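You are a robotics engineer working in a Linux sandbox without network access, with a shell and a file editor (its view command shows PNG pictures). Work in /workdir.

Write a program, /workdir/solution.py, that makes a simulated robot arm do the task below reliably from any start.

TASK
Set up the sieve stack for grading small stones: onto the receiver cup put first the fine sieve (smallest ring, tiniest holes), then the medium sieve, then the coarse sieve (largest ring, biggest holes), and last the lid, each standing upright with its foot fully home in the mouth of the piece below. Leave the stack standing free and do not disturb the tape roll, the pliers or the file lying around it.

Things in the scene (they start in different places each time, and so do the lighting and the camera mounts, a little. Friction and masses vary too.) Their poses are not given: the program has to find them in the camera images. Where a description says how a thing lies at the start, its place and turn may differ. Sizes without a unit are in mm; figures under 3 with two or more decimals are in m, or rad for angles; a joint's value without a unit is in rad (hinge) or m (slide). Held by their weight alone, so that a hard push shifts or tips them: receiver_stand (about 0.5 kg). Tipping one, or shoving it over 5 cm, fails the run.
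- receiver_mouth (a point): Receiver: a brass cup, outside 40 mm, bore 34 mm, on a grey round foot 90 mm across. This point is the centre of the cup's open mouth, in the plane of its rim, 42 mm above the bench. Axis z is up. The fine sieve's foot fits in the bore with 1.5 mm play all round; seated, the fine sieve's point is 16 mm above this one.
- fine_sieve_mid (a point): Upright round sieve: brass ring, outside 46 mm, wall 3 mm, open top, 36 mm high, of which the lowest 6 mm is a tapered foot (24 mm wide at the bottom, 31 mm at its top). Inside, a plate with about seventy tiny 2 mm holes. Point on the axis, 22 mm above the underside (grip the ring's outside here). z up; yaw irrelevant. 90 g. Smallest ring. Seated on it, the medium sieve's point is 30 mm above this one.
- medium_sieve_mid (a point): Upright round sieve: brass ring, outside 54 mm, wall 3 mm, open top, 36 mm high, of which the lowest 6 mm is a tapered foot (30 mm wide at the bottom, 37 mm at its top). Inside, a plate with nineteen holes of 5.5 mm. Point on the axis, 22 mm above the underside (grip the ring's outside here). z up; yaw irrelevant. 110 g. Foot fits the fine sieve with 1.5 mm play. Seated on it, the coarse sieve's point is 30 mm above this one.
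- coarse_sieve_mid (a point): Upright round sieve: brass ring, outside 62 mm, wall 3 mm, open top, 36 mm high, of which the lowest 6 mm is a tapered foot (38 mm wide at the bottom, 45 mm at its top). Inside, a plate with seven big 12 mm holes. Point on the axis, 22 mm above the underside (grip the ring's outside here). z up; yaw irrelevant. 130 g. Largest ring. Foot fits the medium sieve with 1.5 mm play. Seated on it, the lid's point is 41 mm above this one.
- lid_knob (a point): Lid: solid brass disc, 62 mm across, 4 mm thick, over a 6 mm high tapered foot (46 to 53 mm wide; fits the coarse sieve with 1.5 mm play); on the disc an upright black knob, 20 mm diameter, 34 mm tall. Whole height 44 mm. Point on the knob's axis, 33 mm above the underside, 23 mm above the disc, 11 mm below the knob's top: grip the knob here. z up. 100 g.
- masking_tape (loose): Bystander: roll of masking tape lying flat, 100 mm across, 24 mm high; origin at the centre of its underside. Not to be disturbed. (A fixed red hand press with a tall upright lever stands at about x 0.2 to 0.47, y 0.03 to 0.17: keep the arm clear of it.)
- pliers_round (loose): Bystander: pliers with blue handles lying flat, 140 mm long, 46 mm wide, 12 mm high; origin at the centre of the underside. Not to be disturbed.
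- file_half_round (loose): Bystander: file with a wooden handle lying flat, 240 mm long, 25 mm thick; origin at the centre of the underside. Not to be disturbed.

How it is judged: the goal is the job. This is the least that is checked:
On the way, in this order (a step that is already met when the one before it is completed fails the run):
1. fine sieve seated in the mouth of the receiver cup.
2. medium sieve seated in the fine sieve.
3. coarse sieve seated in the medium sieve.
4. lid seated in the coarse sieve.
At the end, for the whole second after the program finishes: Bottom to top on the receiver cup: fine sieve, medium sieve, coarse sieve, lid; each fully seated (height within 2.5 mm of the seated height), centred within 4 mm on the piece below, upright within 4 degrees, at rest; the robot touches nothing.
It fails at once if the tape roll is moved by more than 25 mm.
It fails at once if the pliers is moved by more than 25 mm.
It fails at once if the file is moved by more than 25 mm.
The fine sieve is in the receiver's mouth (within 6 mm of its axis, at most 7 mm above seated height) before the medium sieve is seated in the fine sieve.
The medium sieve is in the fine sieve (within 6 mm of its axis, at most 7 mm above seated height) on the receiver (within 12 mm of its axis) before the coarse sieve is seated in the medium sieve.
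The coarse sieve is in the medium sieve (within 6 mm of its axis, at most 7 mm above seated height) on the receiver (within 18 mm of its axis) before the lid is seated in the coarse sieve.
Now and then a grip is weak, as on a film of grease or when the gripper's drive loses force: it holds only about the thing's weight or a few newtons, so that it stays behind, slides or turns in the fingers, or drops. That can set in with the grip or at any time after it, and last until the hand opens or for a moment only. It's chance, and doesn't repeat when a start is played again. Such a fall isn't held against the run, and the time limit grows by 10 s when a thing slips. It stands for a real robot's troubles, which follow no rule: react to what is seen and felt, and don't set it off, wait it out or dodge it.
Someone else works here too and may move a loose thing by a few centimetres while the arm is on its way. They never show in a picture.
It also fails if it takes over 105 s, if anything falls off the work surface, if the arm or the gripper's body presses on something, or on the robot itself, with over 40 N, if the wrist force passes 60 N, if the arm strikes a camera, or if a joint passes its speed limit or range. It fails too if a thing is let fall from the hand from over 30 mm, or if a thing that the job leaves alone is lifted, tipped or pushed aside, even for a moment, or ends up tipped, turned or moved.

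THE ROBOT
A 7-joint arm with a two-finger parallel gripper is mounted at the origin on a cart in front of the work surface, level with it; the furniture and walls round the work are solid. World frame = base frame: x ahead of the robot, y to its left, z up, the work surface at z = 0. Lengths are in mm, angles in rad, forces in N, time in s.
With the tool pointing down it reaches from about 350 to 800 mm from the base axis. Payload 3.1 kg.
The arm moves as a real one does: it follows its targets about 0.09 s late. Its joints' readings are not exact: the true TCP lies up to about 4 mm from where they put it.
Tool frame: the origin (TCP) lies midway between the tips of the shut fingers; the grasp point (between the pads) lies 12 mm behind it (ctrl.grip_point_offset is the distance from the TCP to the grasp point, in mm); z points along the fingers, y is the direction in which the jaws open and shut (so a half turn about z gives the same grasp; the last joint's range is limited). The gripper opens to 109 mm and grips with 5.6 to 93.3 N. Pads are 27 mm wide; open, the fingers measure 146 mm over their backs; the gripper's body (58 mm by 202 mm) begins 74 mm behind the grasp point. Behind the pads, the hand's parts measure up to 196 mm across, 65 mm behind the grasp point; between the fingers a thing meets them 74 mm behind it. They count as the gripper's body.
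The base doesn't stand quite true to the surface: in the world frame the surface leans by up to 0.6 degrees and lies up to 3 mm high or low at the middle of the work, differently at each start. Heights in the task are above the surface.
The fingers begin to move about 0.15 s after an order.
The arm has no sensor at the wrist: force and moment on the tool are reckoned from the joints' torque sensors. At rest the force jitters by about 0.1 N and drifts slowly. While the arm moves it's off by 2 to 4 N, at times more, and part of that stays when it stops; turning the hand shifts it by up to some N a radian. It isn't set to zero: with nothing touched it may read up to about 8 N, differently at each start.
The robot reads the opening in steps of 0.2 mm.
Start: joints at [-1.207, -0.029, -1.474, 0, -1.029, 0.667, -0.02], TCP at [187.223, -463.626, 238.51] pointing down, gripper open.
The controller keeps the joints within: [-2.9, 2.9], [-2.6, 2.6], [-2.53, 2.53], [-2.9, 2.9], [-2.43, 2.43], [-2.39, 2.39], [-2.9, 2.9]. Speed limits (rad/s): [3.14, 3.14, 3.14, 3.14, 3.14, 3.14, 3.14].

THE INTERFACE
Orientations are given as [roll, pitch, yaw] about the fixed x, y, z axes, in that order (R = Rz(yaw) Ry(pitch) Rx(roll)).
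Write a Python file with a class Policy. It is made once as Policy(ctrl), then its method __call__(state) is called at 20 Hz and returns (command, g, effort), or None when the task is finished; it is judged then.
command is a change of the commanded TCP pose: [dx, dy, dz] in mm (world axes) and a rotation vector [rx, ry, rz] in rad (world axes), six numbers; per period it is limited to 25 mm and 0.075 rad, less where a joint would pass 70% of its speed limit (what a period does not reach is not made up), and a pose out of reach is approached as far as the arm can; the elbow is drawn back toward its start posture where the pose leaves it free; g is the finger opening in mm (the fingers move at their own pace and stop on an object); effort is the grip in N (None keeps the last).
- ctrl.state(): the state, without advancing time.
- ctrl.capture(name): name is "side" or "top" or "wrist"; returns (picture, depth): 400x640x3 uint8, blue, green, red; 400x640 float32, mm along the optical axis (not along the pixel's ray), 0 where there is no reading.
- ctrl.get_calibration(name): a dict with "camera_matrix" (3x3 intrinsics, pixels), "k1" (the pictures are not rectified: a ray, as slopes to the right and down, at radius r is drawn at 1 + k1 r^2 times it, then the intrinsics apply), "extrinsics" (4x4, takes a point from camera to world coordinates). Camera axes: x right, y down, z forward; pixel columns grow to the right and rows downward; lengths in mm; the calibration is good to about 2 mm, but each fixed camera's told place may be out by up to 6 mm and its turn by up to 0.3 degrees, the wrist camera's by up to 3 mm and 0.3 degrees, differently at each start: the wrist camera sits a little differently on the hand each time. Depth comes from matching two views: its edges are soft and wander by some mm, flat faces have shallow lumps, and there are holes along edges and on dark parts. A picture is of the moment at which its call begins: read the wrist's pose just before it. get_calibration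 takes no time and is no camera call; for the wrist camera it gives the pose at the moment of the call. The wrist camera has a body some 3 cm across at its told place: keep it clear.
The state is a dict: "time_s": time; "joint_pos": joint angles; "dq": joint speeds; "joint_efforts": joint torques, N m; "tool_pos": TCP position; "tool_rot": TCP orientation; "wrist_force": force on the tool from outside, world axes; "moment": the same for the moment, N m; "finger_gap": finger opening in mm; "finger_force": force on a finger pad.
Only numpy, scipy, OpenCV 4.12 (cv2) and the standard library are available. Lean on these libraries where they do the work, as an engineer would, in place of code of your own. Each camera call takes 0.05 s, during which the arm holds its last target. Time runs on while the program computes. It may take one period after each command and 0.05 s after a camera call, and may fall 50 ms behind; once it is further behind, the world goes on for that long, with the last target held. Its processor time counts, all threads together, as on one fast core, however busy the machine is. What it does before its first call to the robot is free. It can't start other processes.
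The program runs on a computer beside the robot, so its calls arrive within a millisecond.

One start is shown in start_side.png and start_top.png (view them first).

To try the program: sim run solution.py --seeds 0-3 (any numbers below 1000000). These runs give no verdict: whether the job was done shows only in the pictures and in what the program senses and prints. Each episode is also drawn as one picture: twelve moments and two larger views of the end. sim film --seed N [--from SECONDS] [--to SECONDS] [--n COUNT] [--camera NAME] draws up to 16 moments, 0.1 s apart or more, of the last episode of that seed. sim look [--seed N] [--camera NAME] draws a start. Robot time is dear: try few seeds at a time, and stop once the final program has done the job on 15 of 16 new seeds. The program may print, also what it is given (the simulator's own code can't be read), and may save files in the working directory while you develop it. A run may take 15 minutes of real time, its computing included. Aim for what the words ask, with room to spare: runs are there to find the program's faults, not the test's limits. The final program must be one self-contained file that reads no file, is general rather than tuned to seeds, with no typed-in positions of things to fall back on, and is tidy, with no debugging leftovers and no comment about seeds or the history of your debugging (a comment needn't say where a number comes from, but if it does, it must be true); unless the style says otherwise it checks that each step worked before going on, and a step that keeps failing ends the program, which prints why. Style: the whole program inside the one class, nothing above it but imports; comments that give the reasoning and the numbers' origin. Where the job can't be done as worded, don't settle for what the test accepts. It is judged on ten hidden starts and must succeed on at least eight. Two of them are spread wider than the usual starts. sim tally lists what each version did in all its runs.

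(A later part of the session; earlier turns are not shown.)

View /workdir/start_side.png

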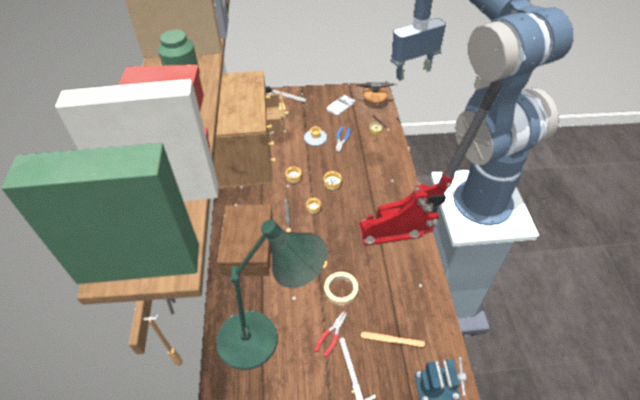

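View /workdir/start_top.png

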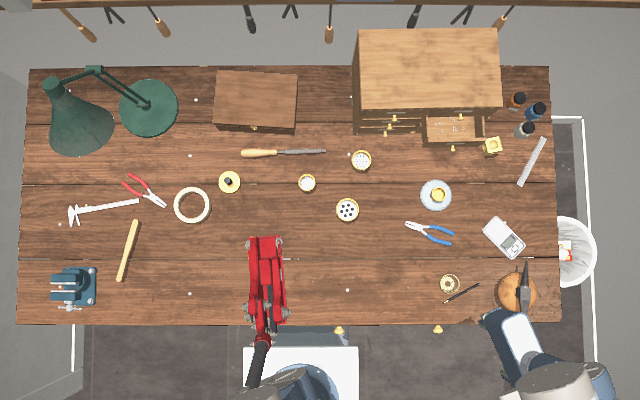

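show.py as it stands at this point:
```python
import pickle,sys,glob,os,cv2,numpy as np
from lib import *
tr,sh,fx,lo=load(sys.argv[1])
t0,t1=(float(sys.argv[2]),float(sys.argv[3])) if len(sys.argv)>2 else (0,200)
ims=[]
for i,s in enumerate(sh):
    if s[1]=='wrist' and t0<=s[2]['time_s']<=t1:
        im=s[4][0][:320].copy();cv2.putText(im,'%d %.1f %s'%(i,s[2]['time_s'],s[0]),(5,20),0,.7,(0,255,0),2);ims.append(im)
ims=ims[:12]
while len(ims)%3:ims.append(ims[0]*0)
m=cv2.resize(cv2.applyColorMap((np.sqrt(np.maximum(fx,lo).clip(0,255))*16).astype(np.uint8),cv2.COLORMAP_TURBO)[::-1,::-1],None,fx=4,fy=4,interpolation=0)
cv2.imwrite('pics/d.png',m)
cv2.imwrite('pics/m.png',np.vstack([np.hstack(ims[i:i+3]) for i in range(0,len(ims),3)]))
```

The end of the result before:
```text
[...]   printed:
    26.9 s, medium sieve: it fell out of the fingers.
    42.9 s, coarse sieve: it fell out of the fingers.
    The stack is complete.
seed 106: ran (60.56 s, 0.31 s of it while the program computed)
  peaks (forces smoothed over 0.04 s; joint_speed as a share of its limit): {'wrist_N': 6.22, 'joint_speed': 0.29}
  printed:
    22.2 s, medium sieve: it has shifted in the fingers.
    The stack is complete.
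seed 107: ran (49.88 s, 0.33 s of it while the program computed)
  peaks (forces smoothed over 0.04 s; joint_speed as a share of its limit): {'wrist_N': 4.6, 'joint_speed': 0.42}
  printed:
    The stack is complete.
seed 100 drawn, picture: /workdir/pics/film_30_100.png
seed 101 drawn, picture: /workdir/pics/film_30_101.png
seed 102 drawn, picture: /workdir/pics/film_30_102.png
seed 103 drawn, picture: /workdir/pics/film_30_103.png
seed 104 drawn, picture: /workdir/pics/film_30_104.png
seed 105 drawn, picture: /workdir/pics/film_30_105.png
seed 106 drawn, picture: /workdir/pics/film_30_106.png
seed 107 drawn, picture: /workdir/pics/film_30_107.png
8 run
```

```bash
cd /workdir; cat > ends.py <<'E'
import cv2,glob,sys,numpy as np
o=[]
for s in range(int(sys.argv[1]),int(sys.argv[2])+1):
    im=cv2.imread(sorted(glob.glob('pics/film_*_%d.png'%s))[-1]);e=cv2.resize(im[675:],None,fx=.8,fy=.8);cv2.putText(e,str(s),(10,50),0,1,(0,255,0),2);o.append(e)
cv2.imwrite('pics/m.png',np.vstack([np.hstack(o[i:i+2]) for i in range(0,len(o),2)]))
E
python3 ends.py 100 107; sim film --seed 105 --from 25.5 --to 33 --n 12 --camera side
```

View /workdir/pics/m.png

View /workdir/pics/film_30_105.png

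```text
picture: /workdir/pics/part_1_105.png
```

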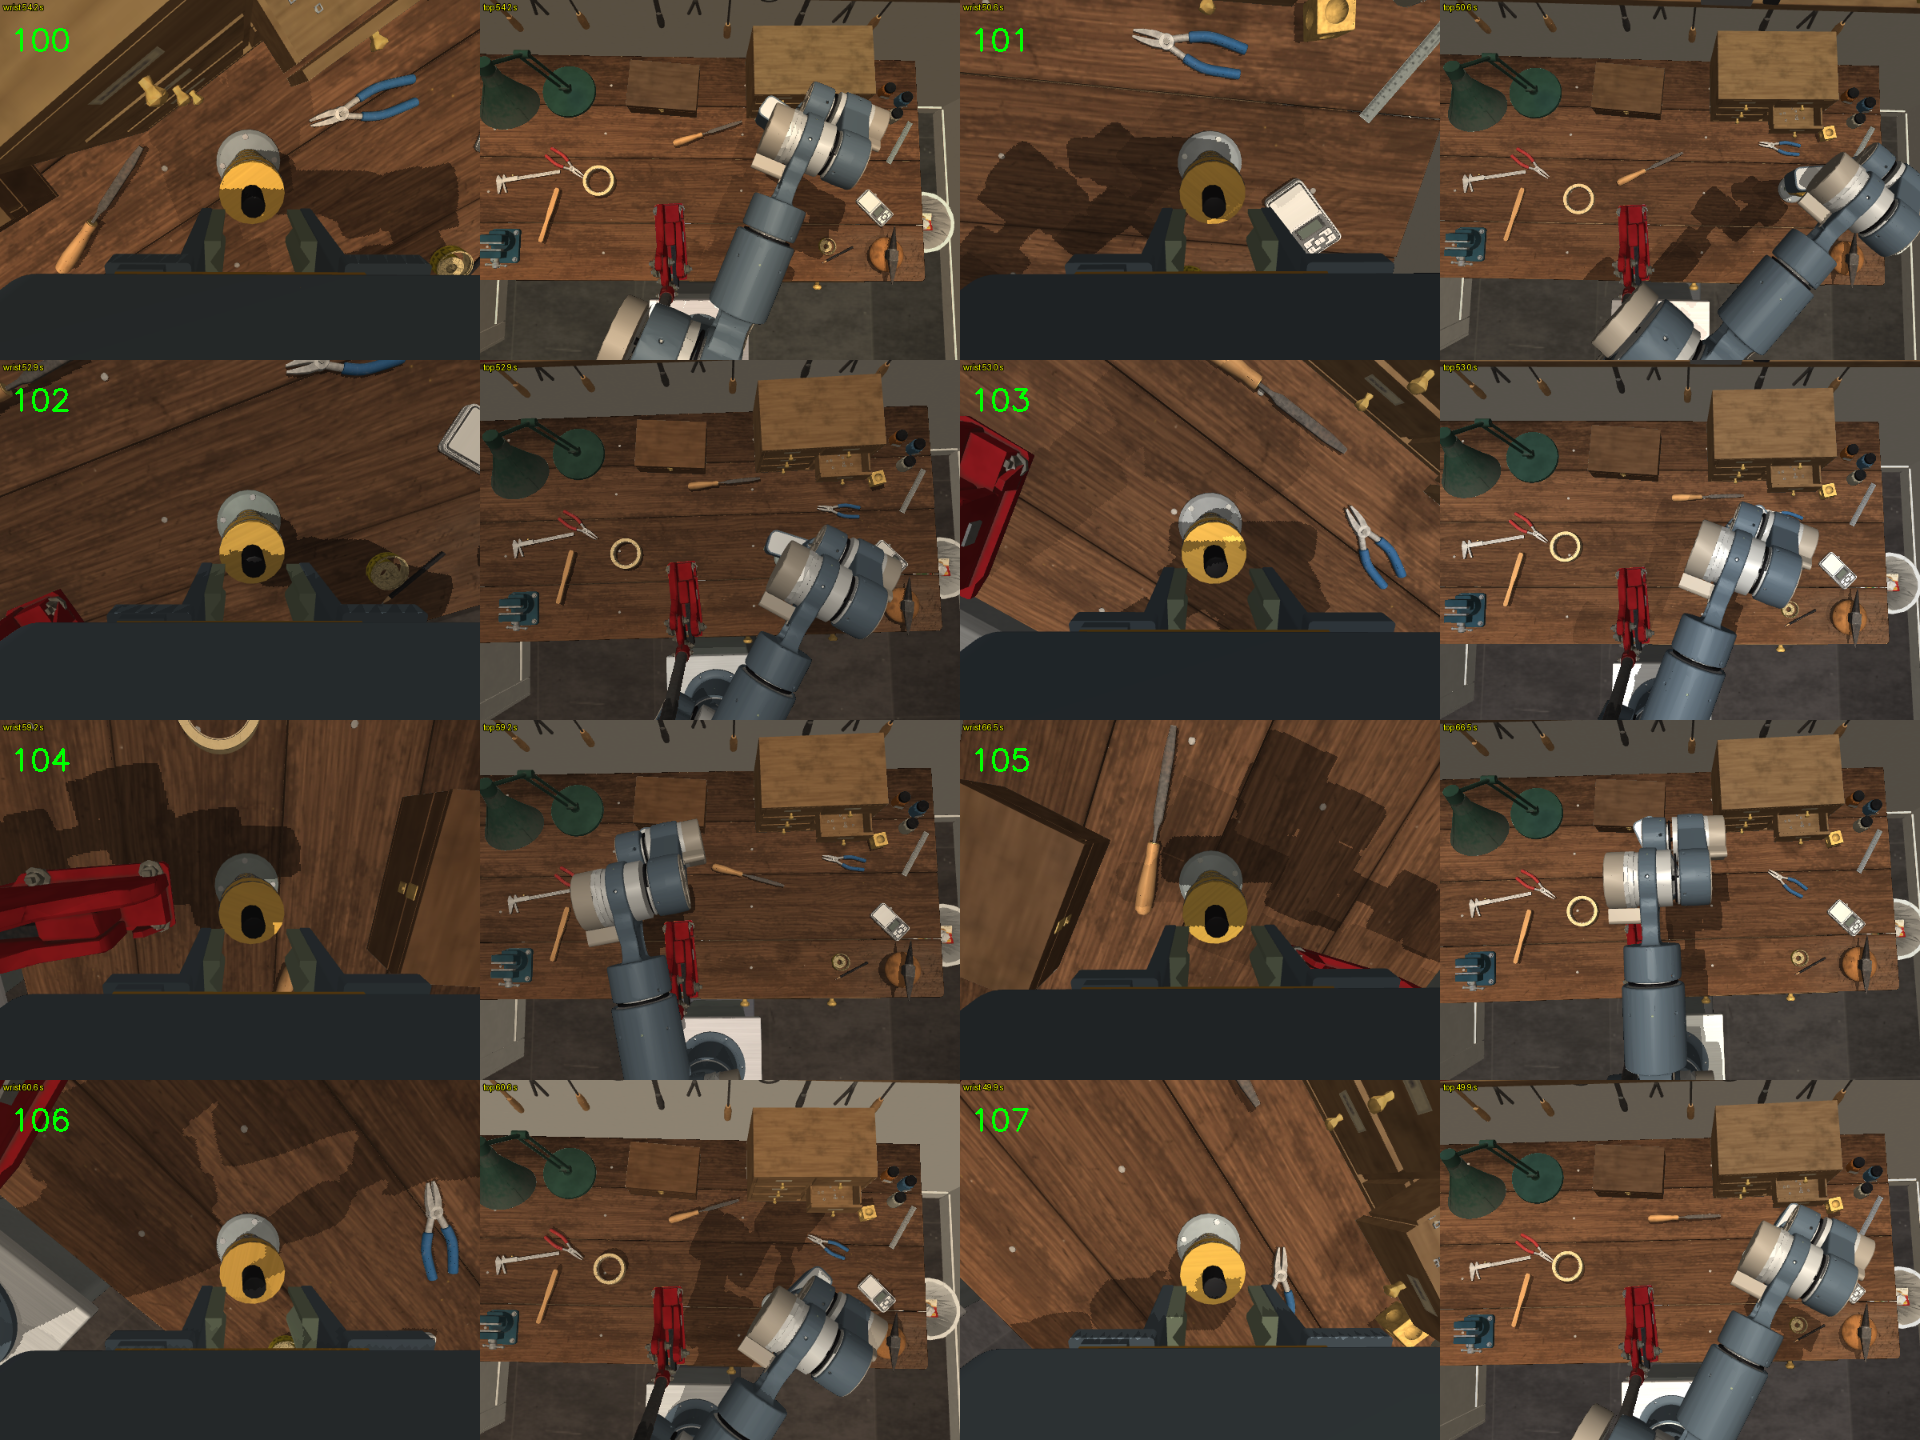

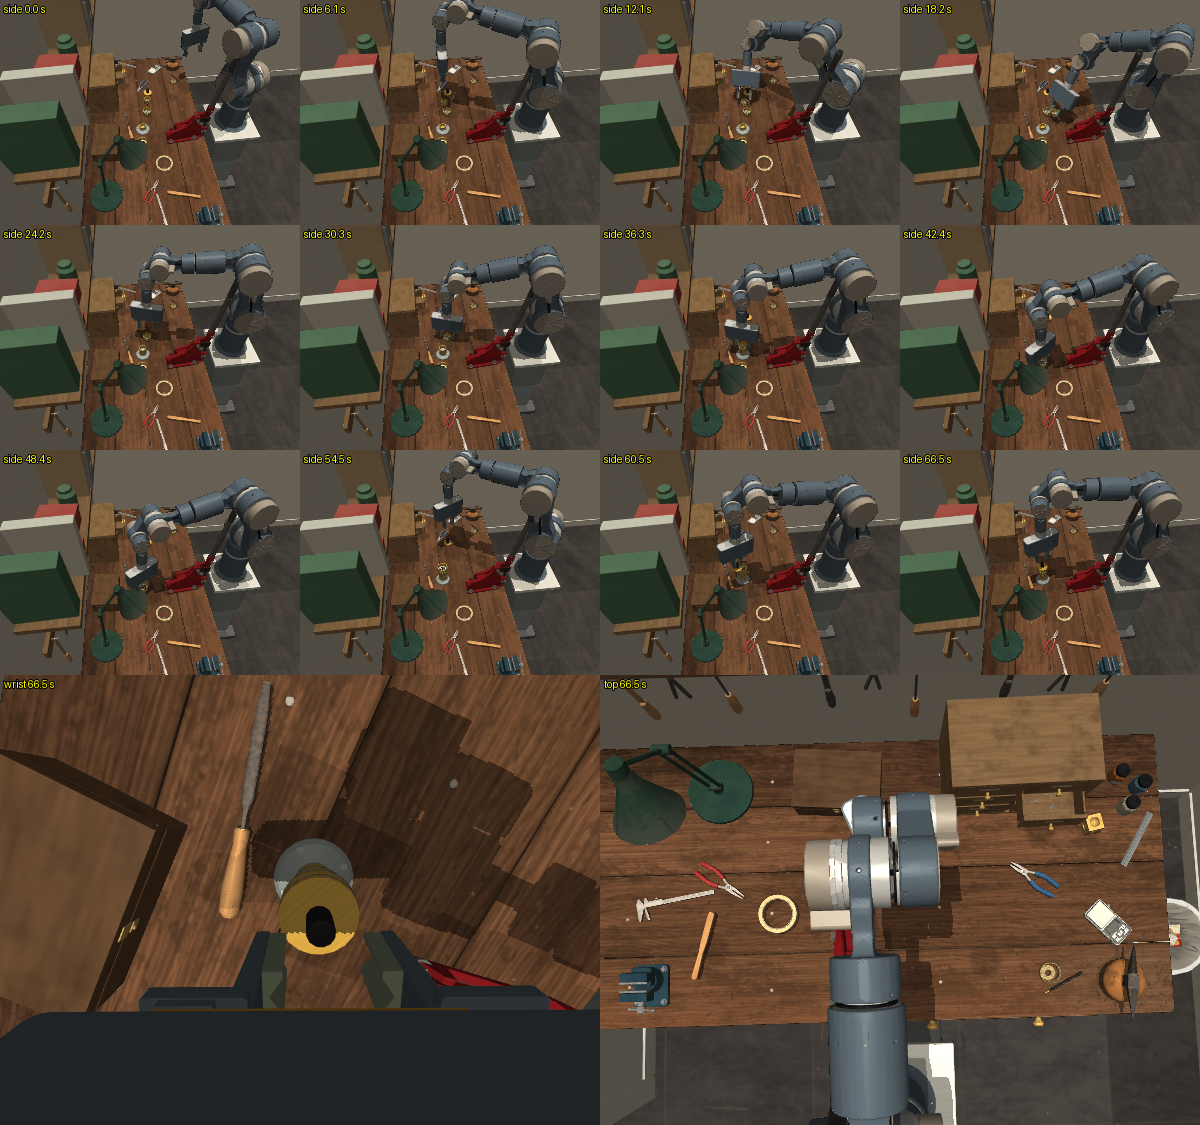

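```bash
cd /workdir; sim run solution.py --seeds 108-115 | grep -v drawn; python3 ends.py 108 115
```

View /workdir/pics/m.png

```text
seed 108: ran (47.73 s, 0.38 s of it while the program computed)
  peaks (forces smoothed over 0.04 s; joint_speed as a share of its limit): {'wrist_N': 4.32, 'joint_speed': 0.53}; upsets: ['fine_sieve was moved 27 mm at 5.1 s']
  printed:
    The stack is complete.
seed 109: ran (60.38 s, 0.28 s of it while the program computed)
  peaks (forces smoothed over 0.04 s; joint_speed as a share of its limit): {'wrist_N': 6.14, 'joint_speed': 0.53}
  printed:
    The stack is complete.
seed 110: ran (48.42 s, 0.27 s of it while the program computed)
  peaks (forces smoothed over 0.04 s; joint_speed as a share of its limit): {'wrist_N': 3.68, 'joint_speed': 0.41}
  printed:
    The stack is complete.
seed 111: ran (53.45 s, 0.25 s of it while the program computed)
  peaks (forces smoothed over 0.04 s; joint_speed as a share of its limit): {'wrist_N': 6.1, 'joint_speed': 0.36}
  printed:
    19.6 s, medium sieve: it fell out of the fingers.
    The stack is complete.
seed 112: ran (60.35 s, 0.3 s of it while the program computed)
  peaks (forces smoothed over 0.04 s; joint_speed as a share of its limit): {'wrist_N': 4.34, 'joint_speed': 0.29}
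  printed:
    13.8 s, fine sieve: the grip is weak.
    The stack is complete.
seed 113: ran (52.3 s, 0.25 s of it while the program computed)
  peaks (forces smoothed over 0.04 s; joint_speed as a share of its limit): {'wrist_N': 4.32, 'joint_speed': 0.6}
  printed:
    The stack is complete.
seed 114: ran (48.74 s, 0.34 s of it while the program computed)
  peaks (forces smoothed over 0.04 s; joint_speed as a share of its limit): {'wrist_N': 4.12, 'joint_speed': 0.26}
  printed:
    The stack is complete.
seed 115: ran (48.53 s, 0.33 s of it while the program computed)
  peaks (forces smoothed over 0.04 s; joint_speed as a share of its limit): {'wrist_N': 4.44, 'joint_speed': 0.37}
  printed:
    The stack is complete.
8 run
```

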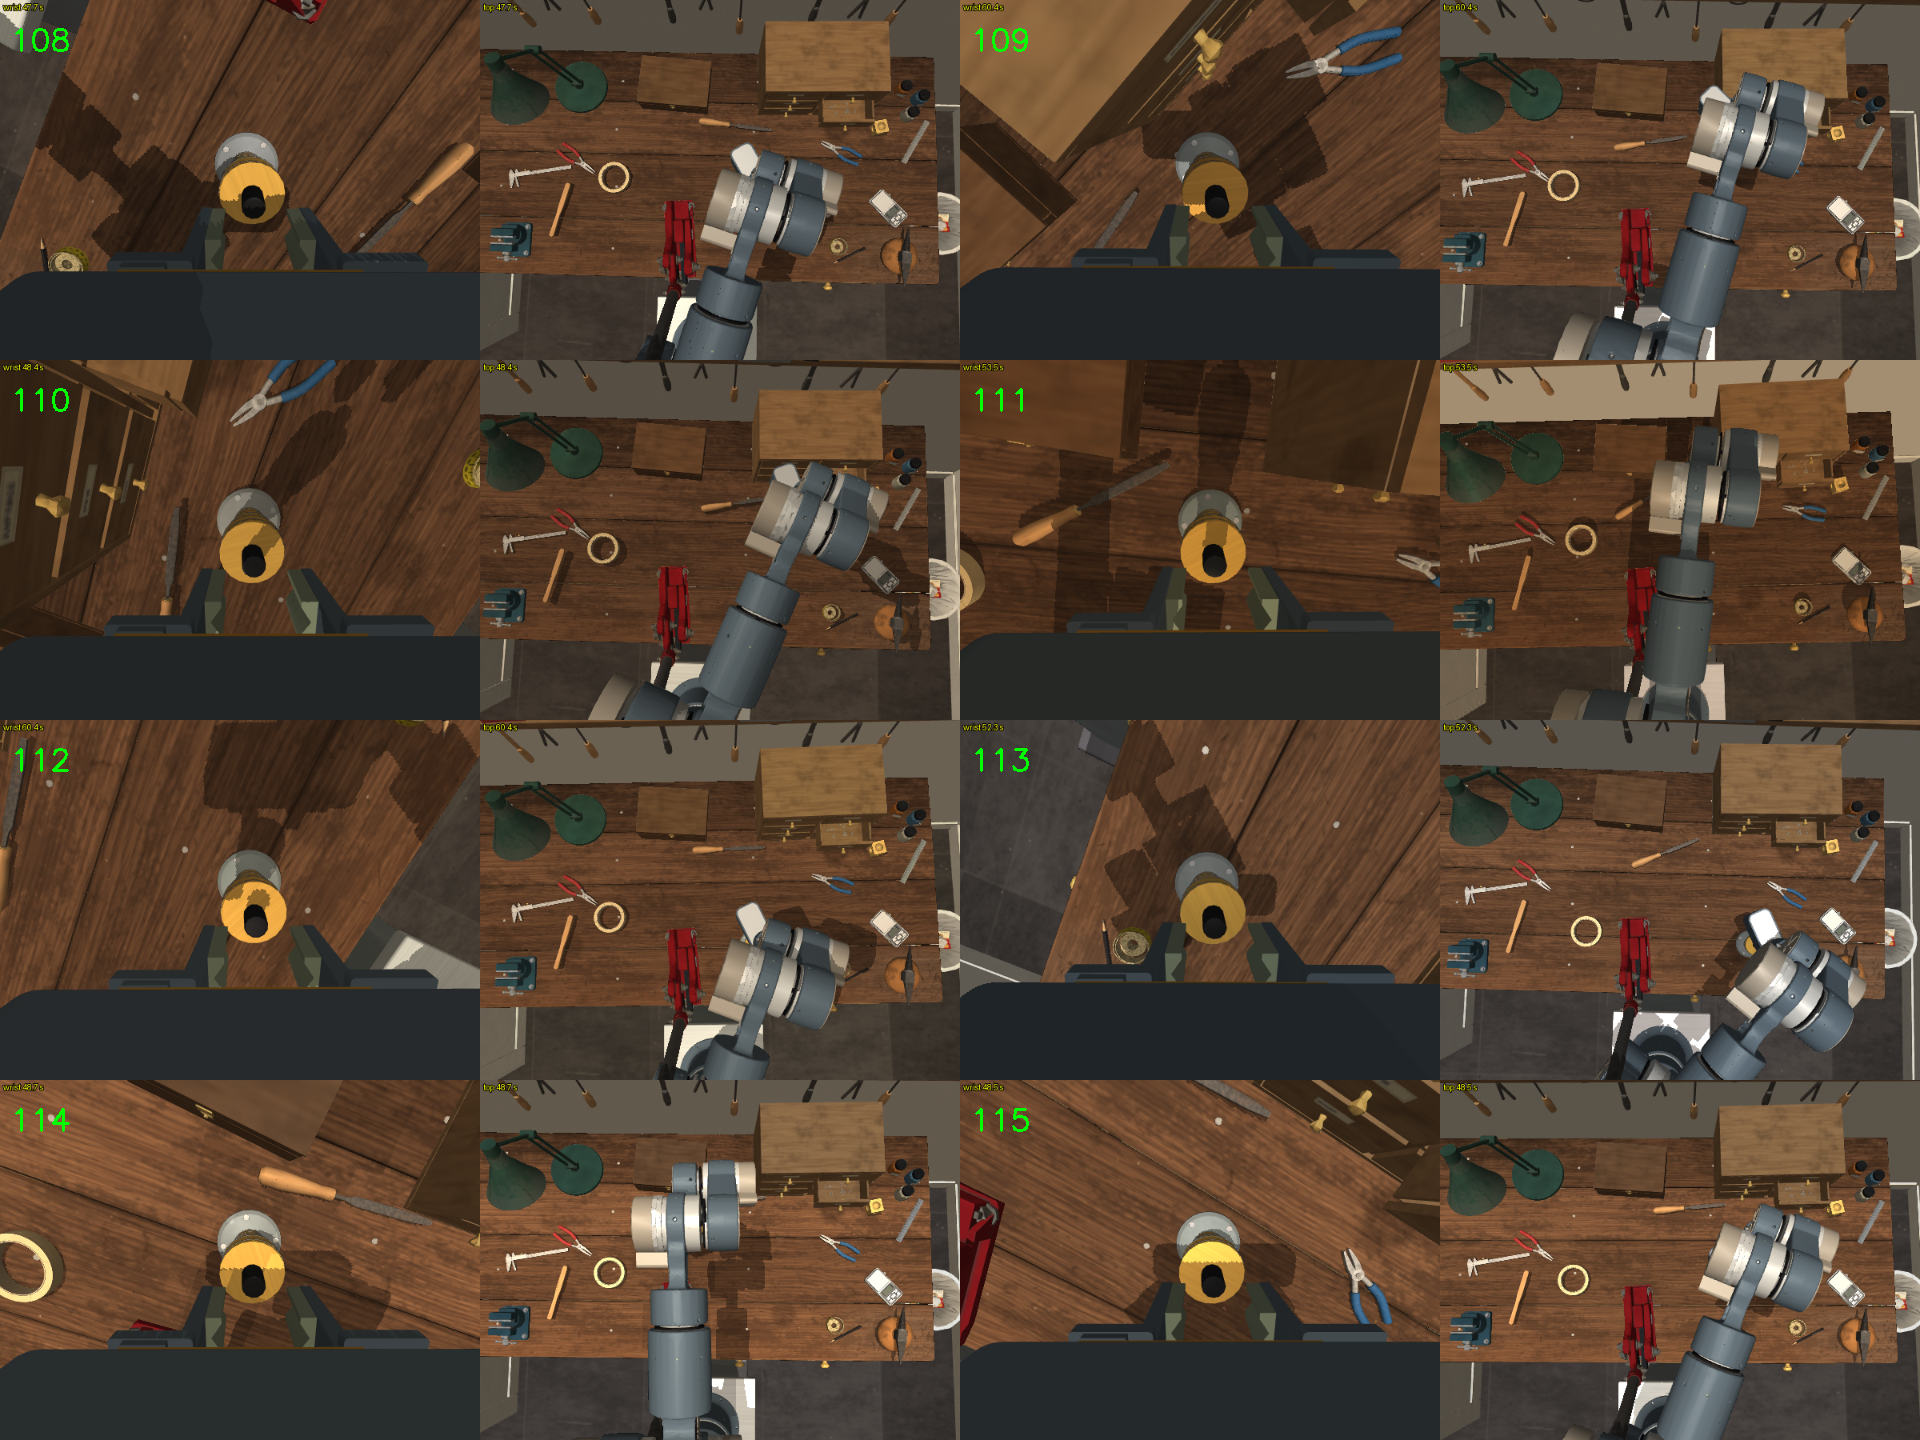

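```bash
cd /workdir; for s in $(seq 100 115); do sim film --seed $s --from 0 --to 200 --n 2 --camera side; done > /tmp/l; python3 - <<'E'
import cv2,numpy as np
o=[]
for l in open('/tmp/l'):
    im=cv2.imread(l.split()[-1]);h,w=im.shape[:2];a,b=im[:,:w//2],im[:,w//2:]
    d=cv2.absdiff(a,b).max(2)>25;c=b.copy()*1.5;c[d]=0.5*c[d]+[100,0,100];c=c.clip(0,255).astype(np.uint8)
    c=cv2.resize(c[int(h*.2):int(h*.82),int(w*.17):int(w*.36)],None,fx=2,fy=2);cv2.putText(c,l.split('_')[-1][:3],(5,25),0,.8,(0,255,0),2);o.append(c)
cv2.imwrite('pics/m.png',np.vstack([np.hstack(o[i:i+4]) for i in range(0,16,4)]))
E
sim tally | tail -30; grep -n -i "seed\|open(\|pickle" solution.py; rm -rf data dev.py devi.py __pycache__
```

View /workdir/pics/m.png

```text
version 1, probe.py: 2 runs, on seeds 0-1; peak wrist force 1 N, highest fall 0 mm, largest shift of a thing to be left alone 0 mm
version 2, probe2.py: 1 runs, on seeds 1; peak wrist force 61 N, highest fall 0 mm, largest shift of a thing to be left alone 0 mm
version 3, probe2.py: 1 runs, on seeds 1; peak wrist force 11 N, highest fall 0 mm, largest shift of a thing to be left alone 0 mm
version 4, dev.py: 2 runs, on seeds 1-2; peak wrist force 0 N, highest fall 0 mm, largest shift of a thing to be left alone 0 mm
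version 5, dev.py: 1 runs, on seeds 1; peak wrist force 4 N, highest fall 0 mm, largest shift of a thing to be left alone 0 mm
version 6, dev.py: 1 runs, on seeds 1; peak wrist force 6 N, highest fall 0 mm, largest shift of a thing to be left alone 0 mm
version 7, dev.py: 4 runs, on seeds 1-4; peak wrist force 7 N, highest fall 0 mm, largest shift of a thing to be left alone 0 mm
version 8, dev.py: 8 runs, on seeds 5-12; peak wrist force 8 N, highest fall 25 mm, largest shift of a thing to be left alone 0 mm
version 9, devi.py: 1 runs, on seeds 13; peak wrist force 17 N, highest fall 10 mm, largest shift of a thing to be left alone 0 mm
version 10, devi.py: 1 runs, on seeds 11; peak wrist force 4 N, highest fall 0 mm, largest shift of a thing to be left alone 0 mm
version 11, solution.py as it stands: 16 runs, on seeds 100-115; peak wrist force 6 N, highest fall 22 mm, largest shift of a thing to be left alone 0 mm
```

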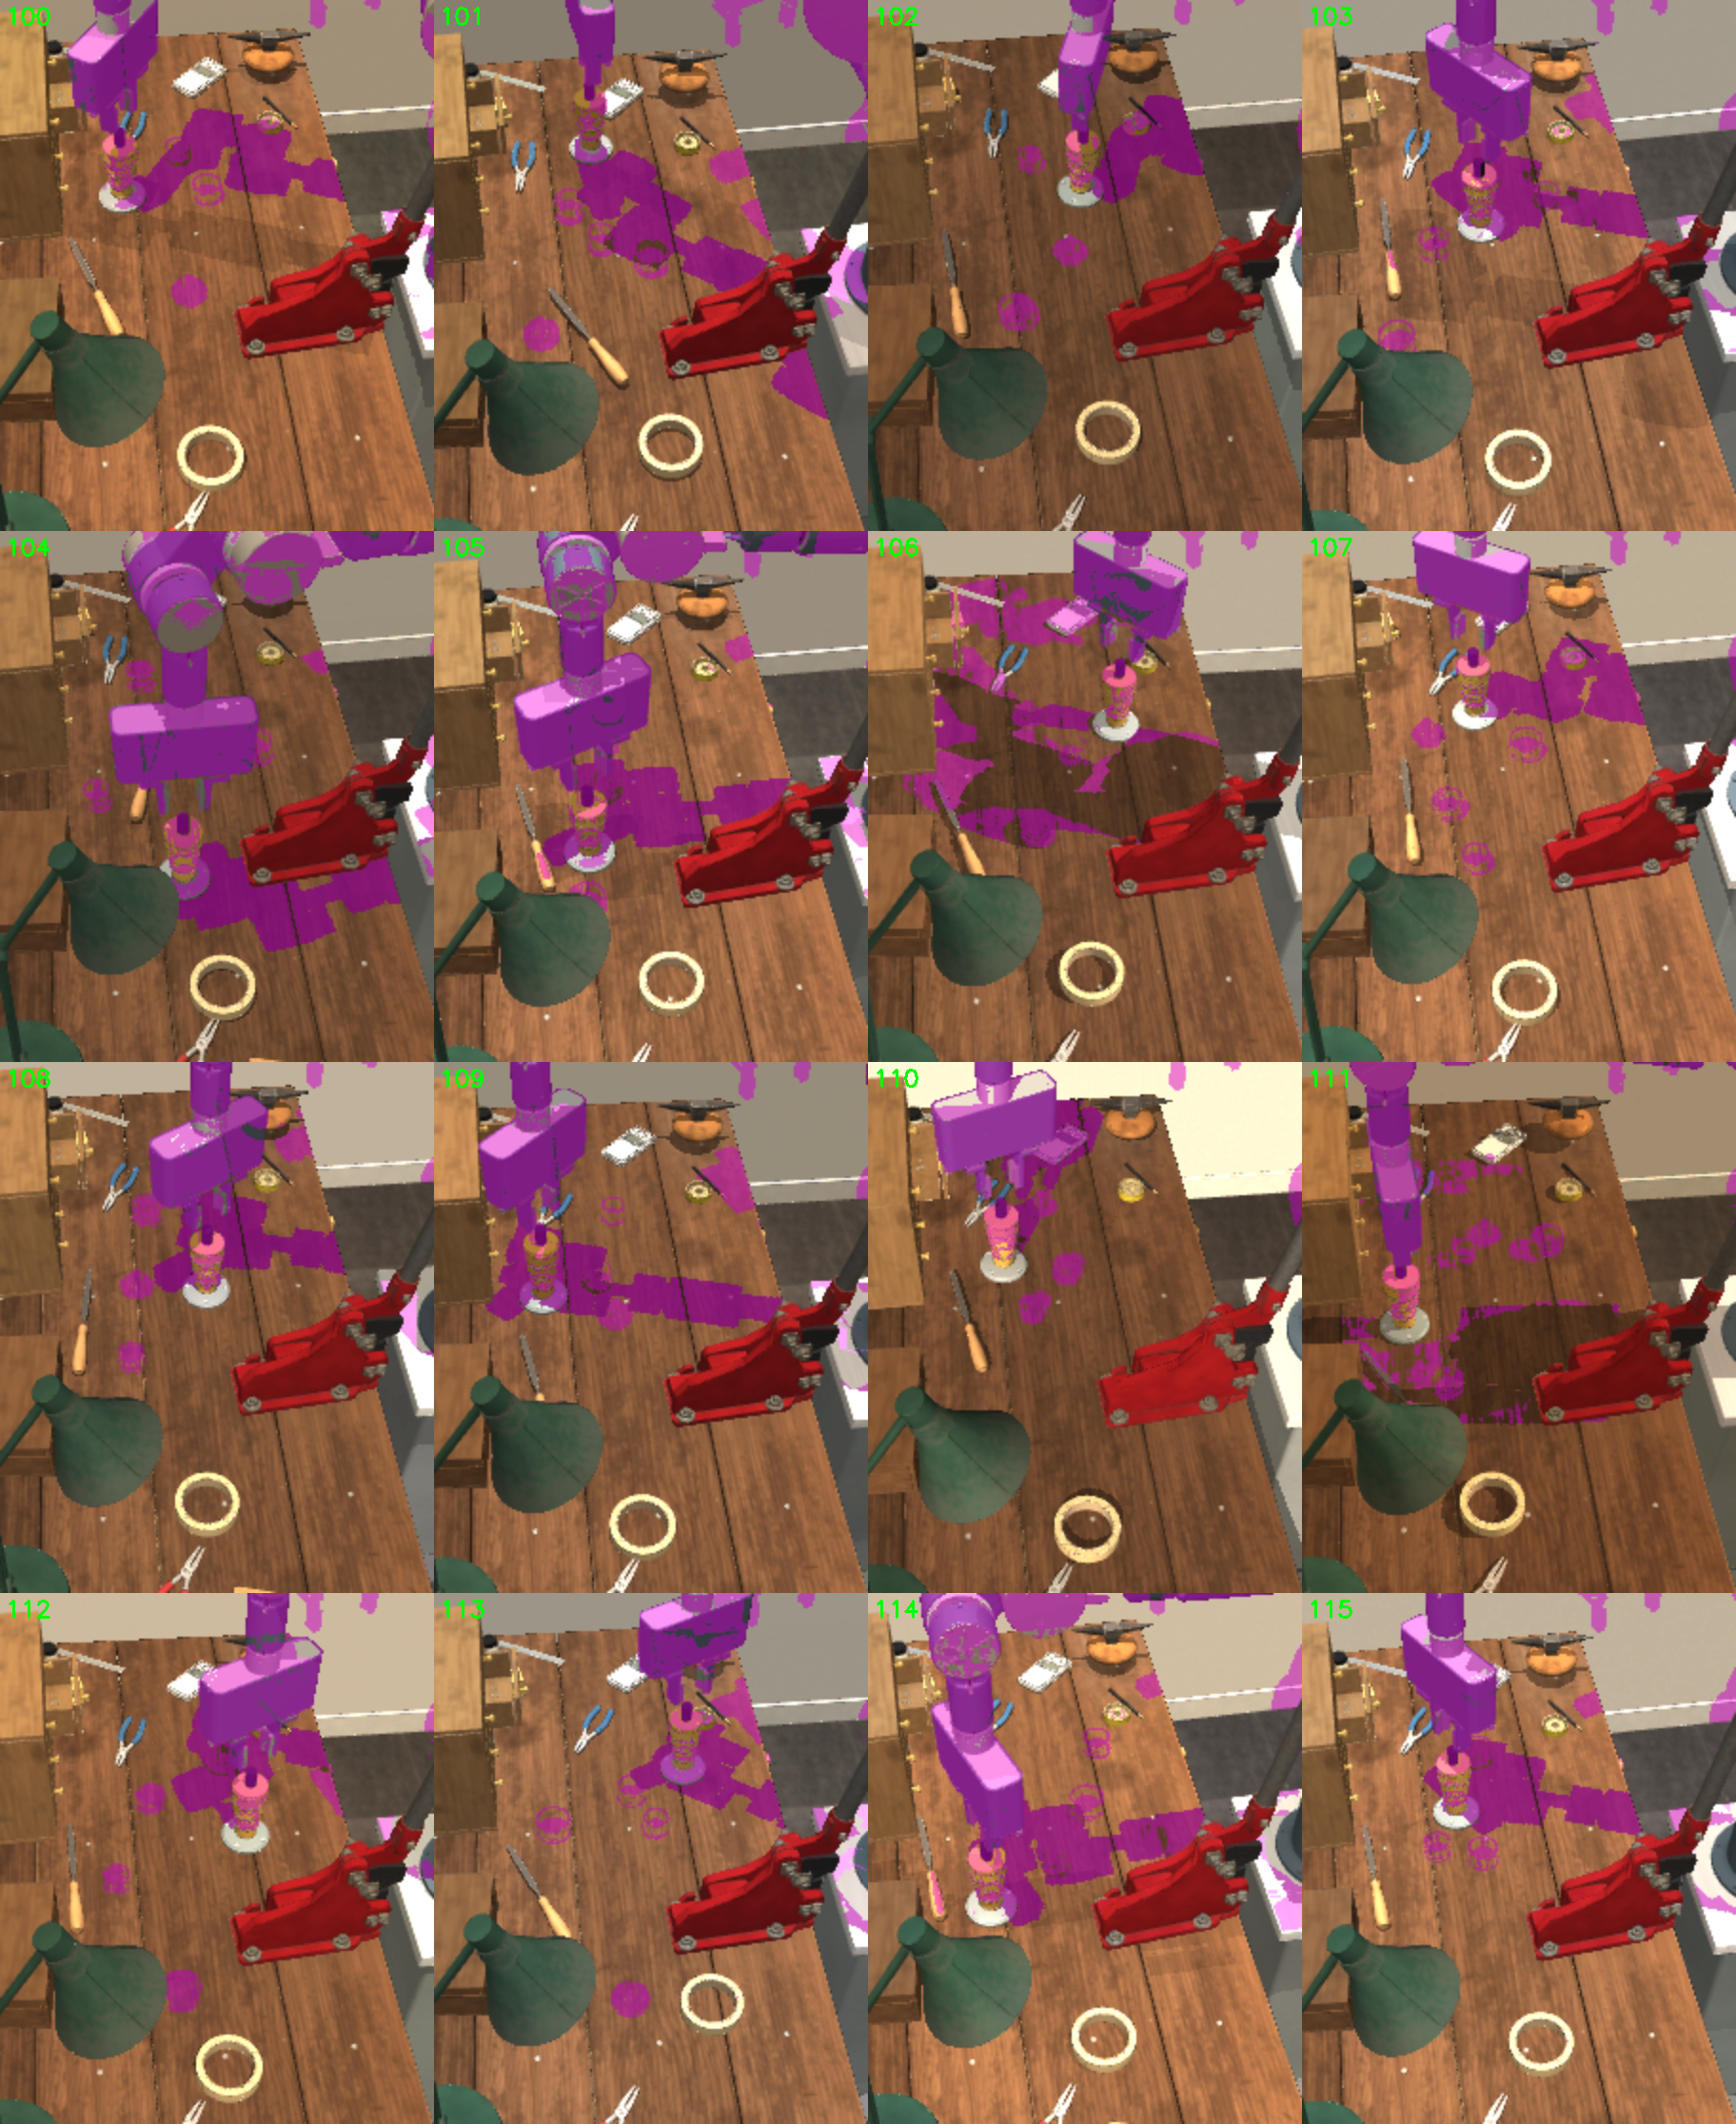

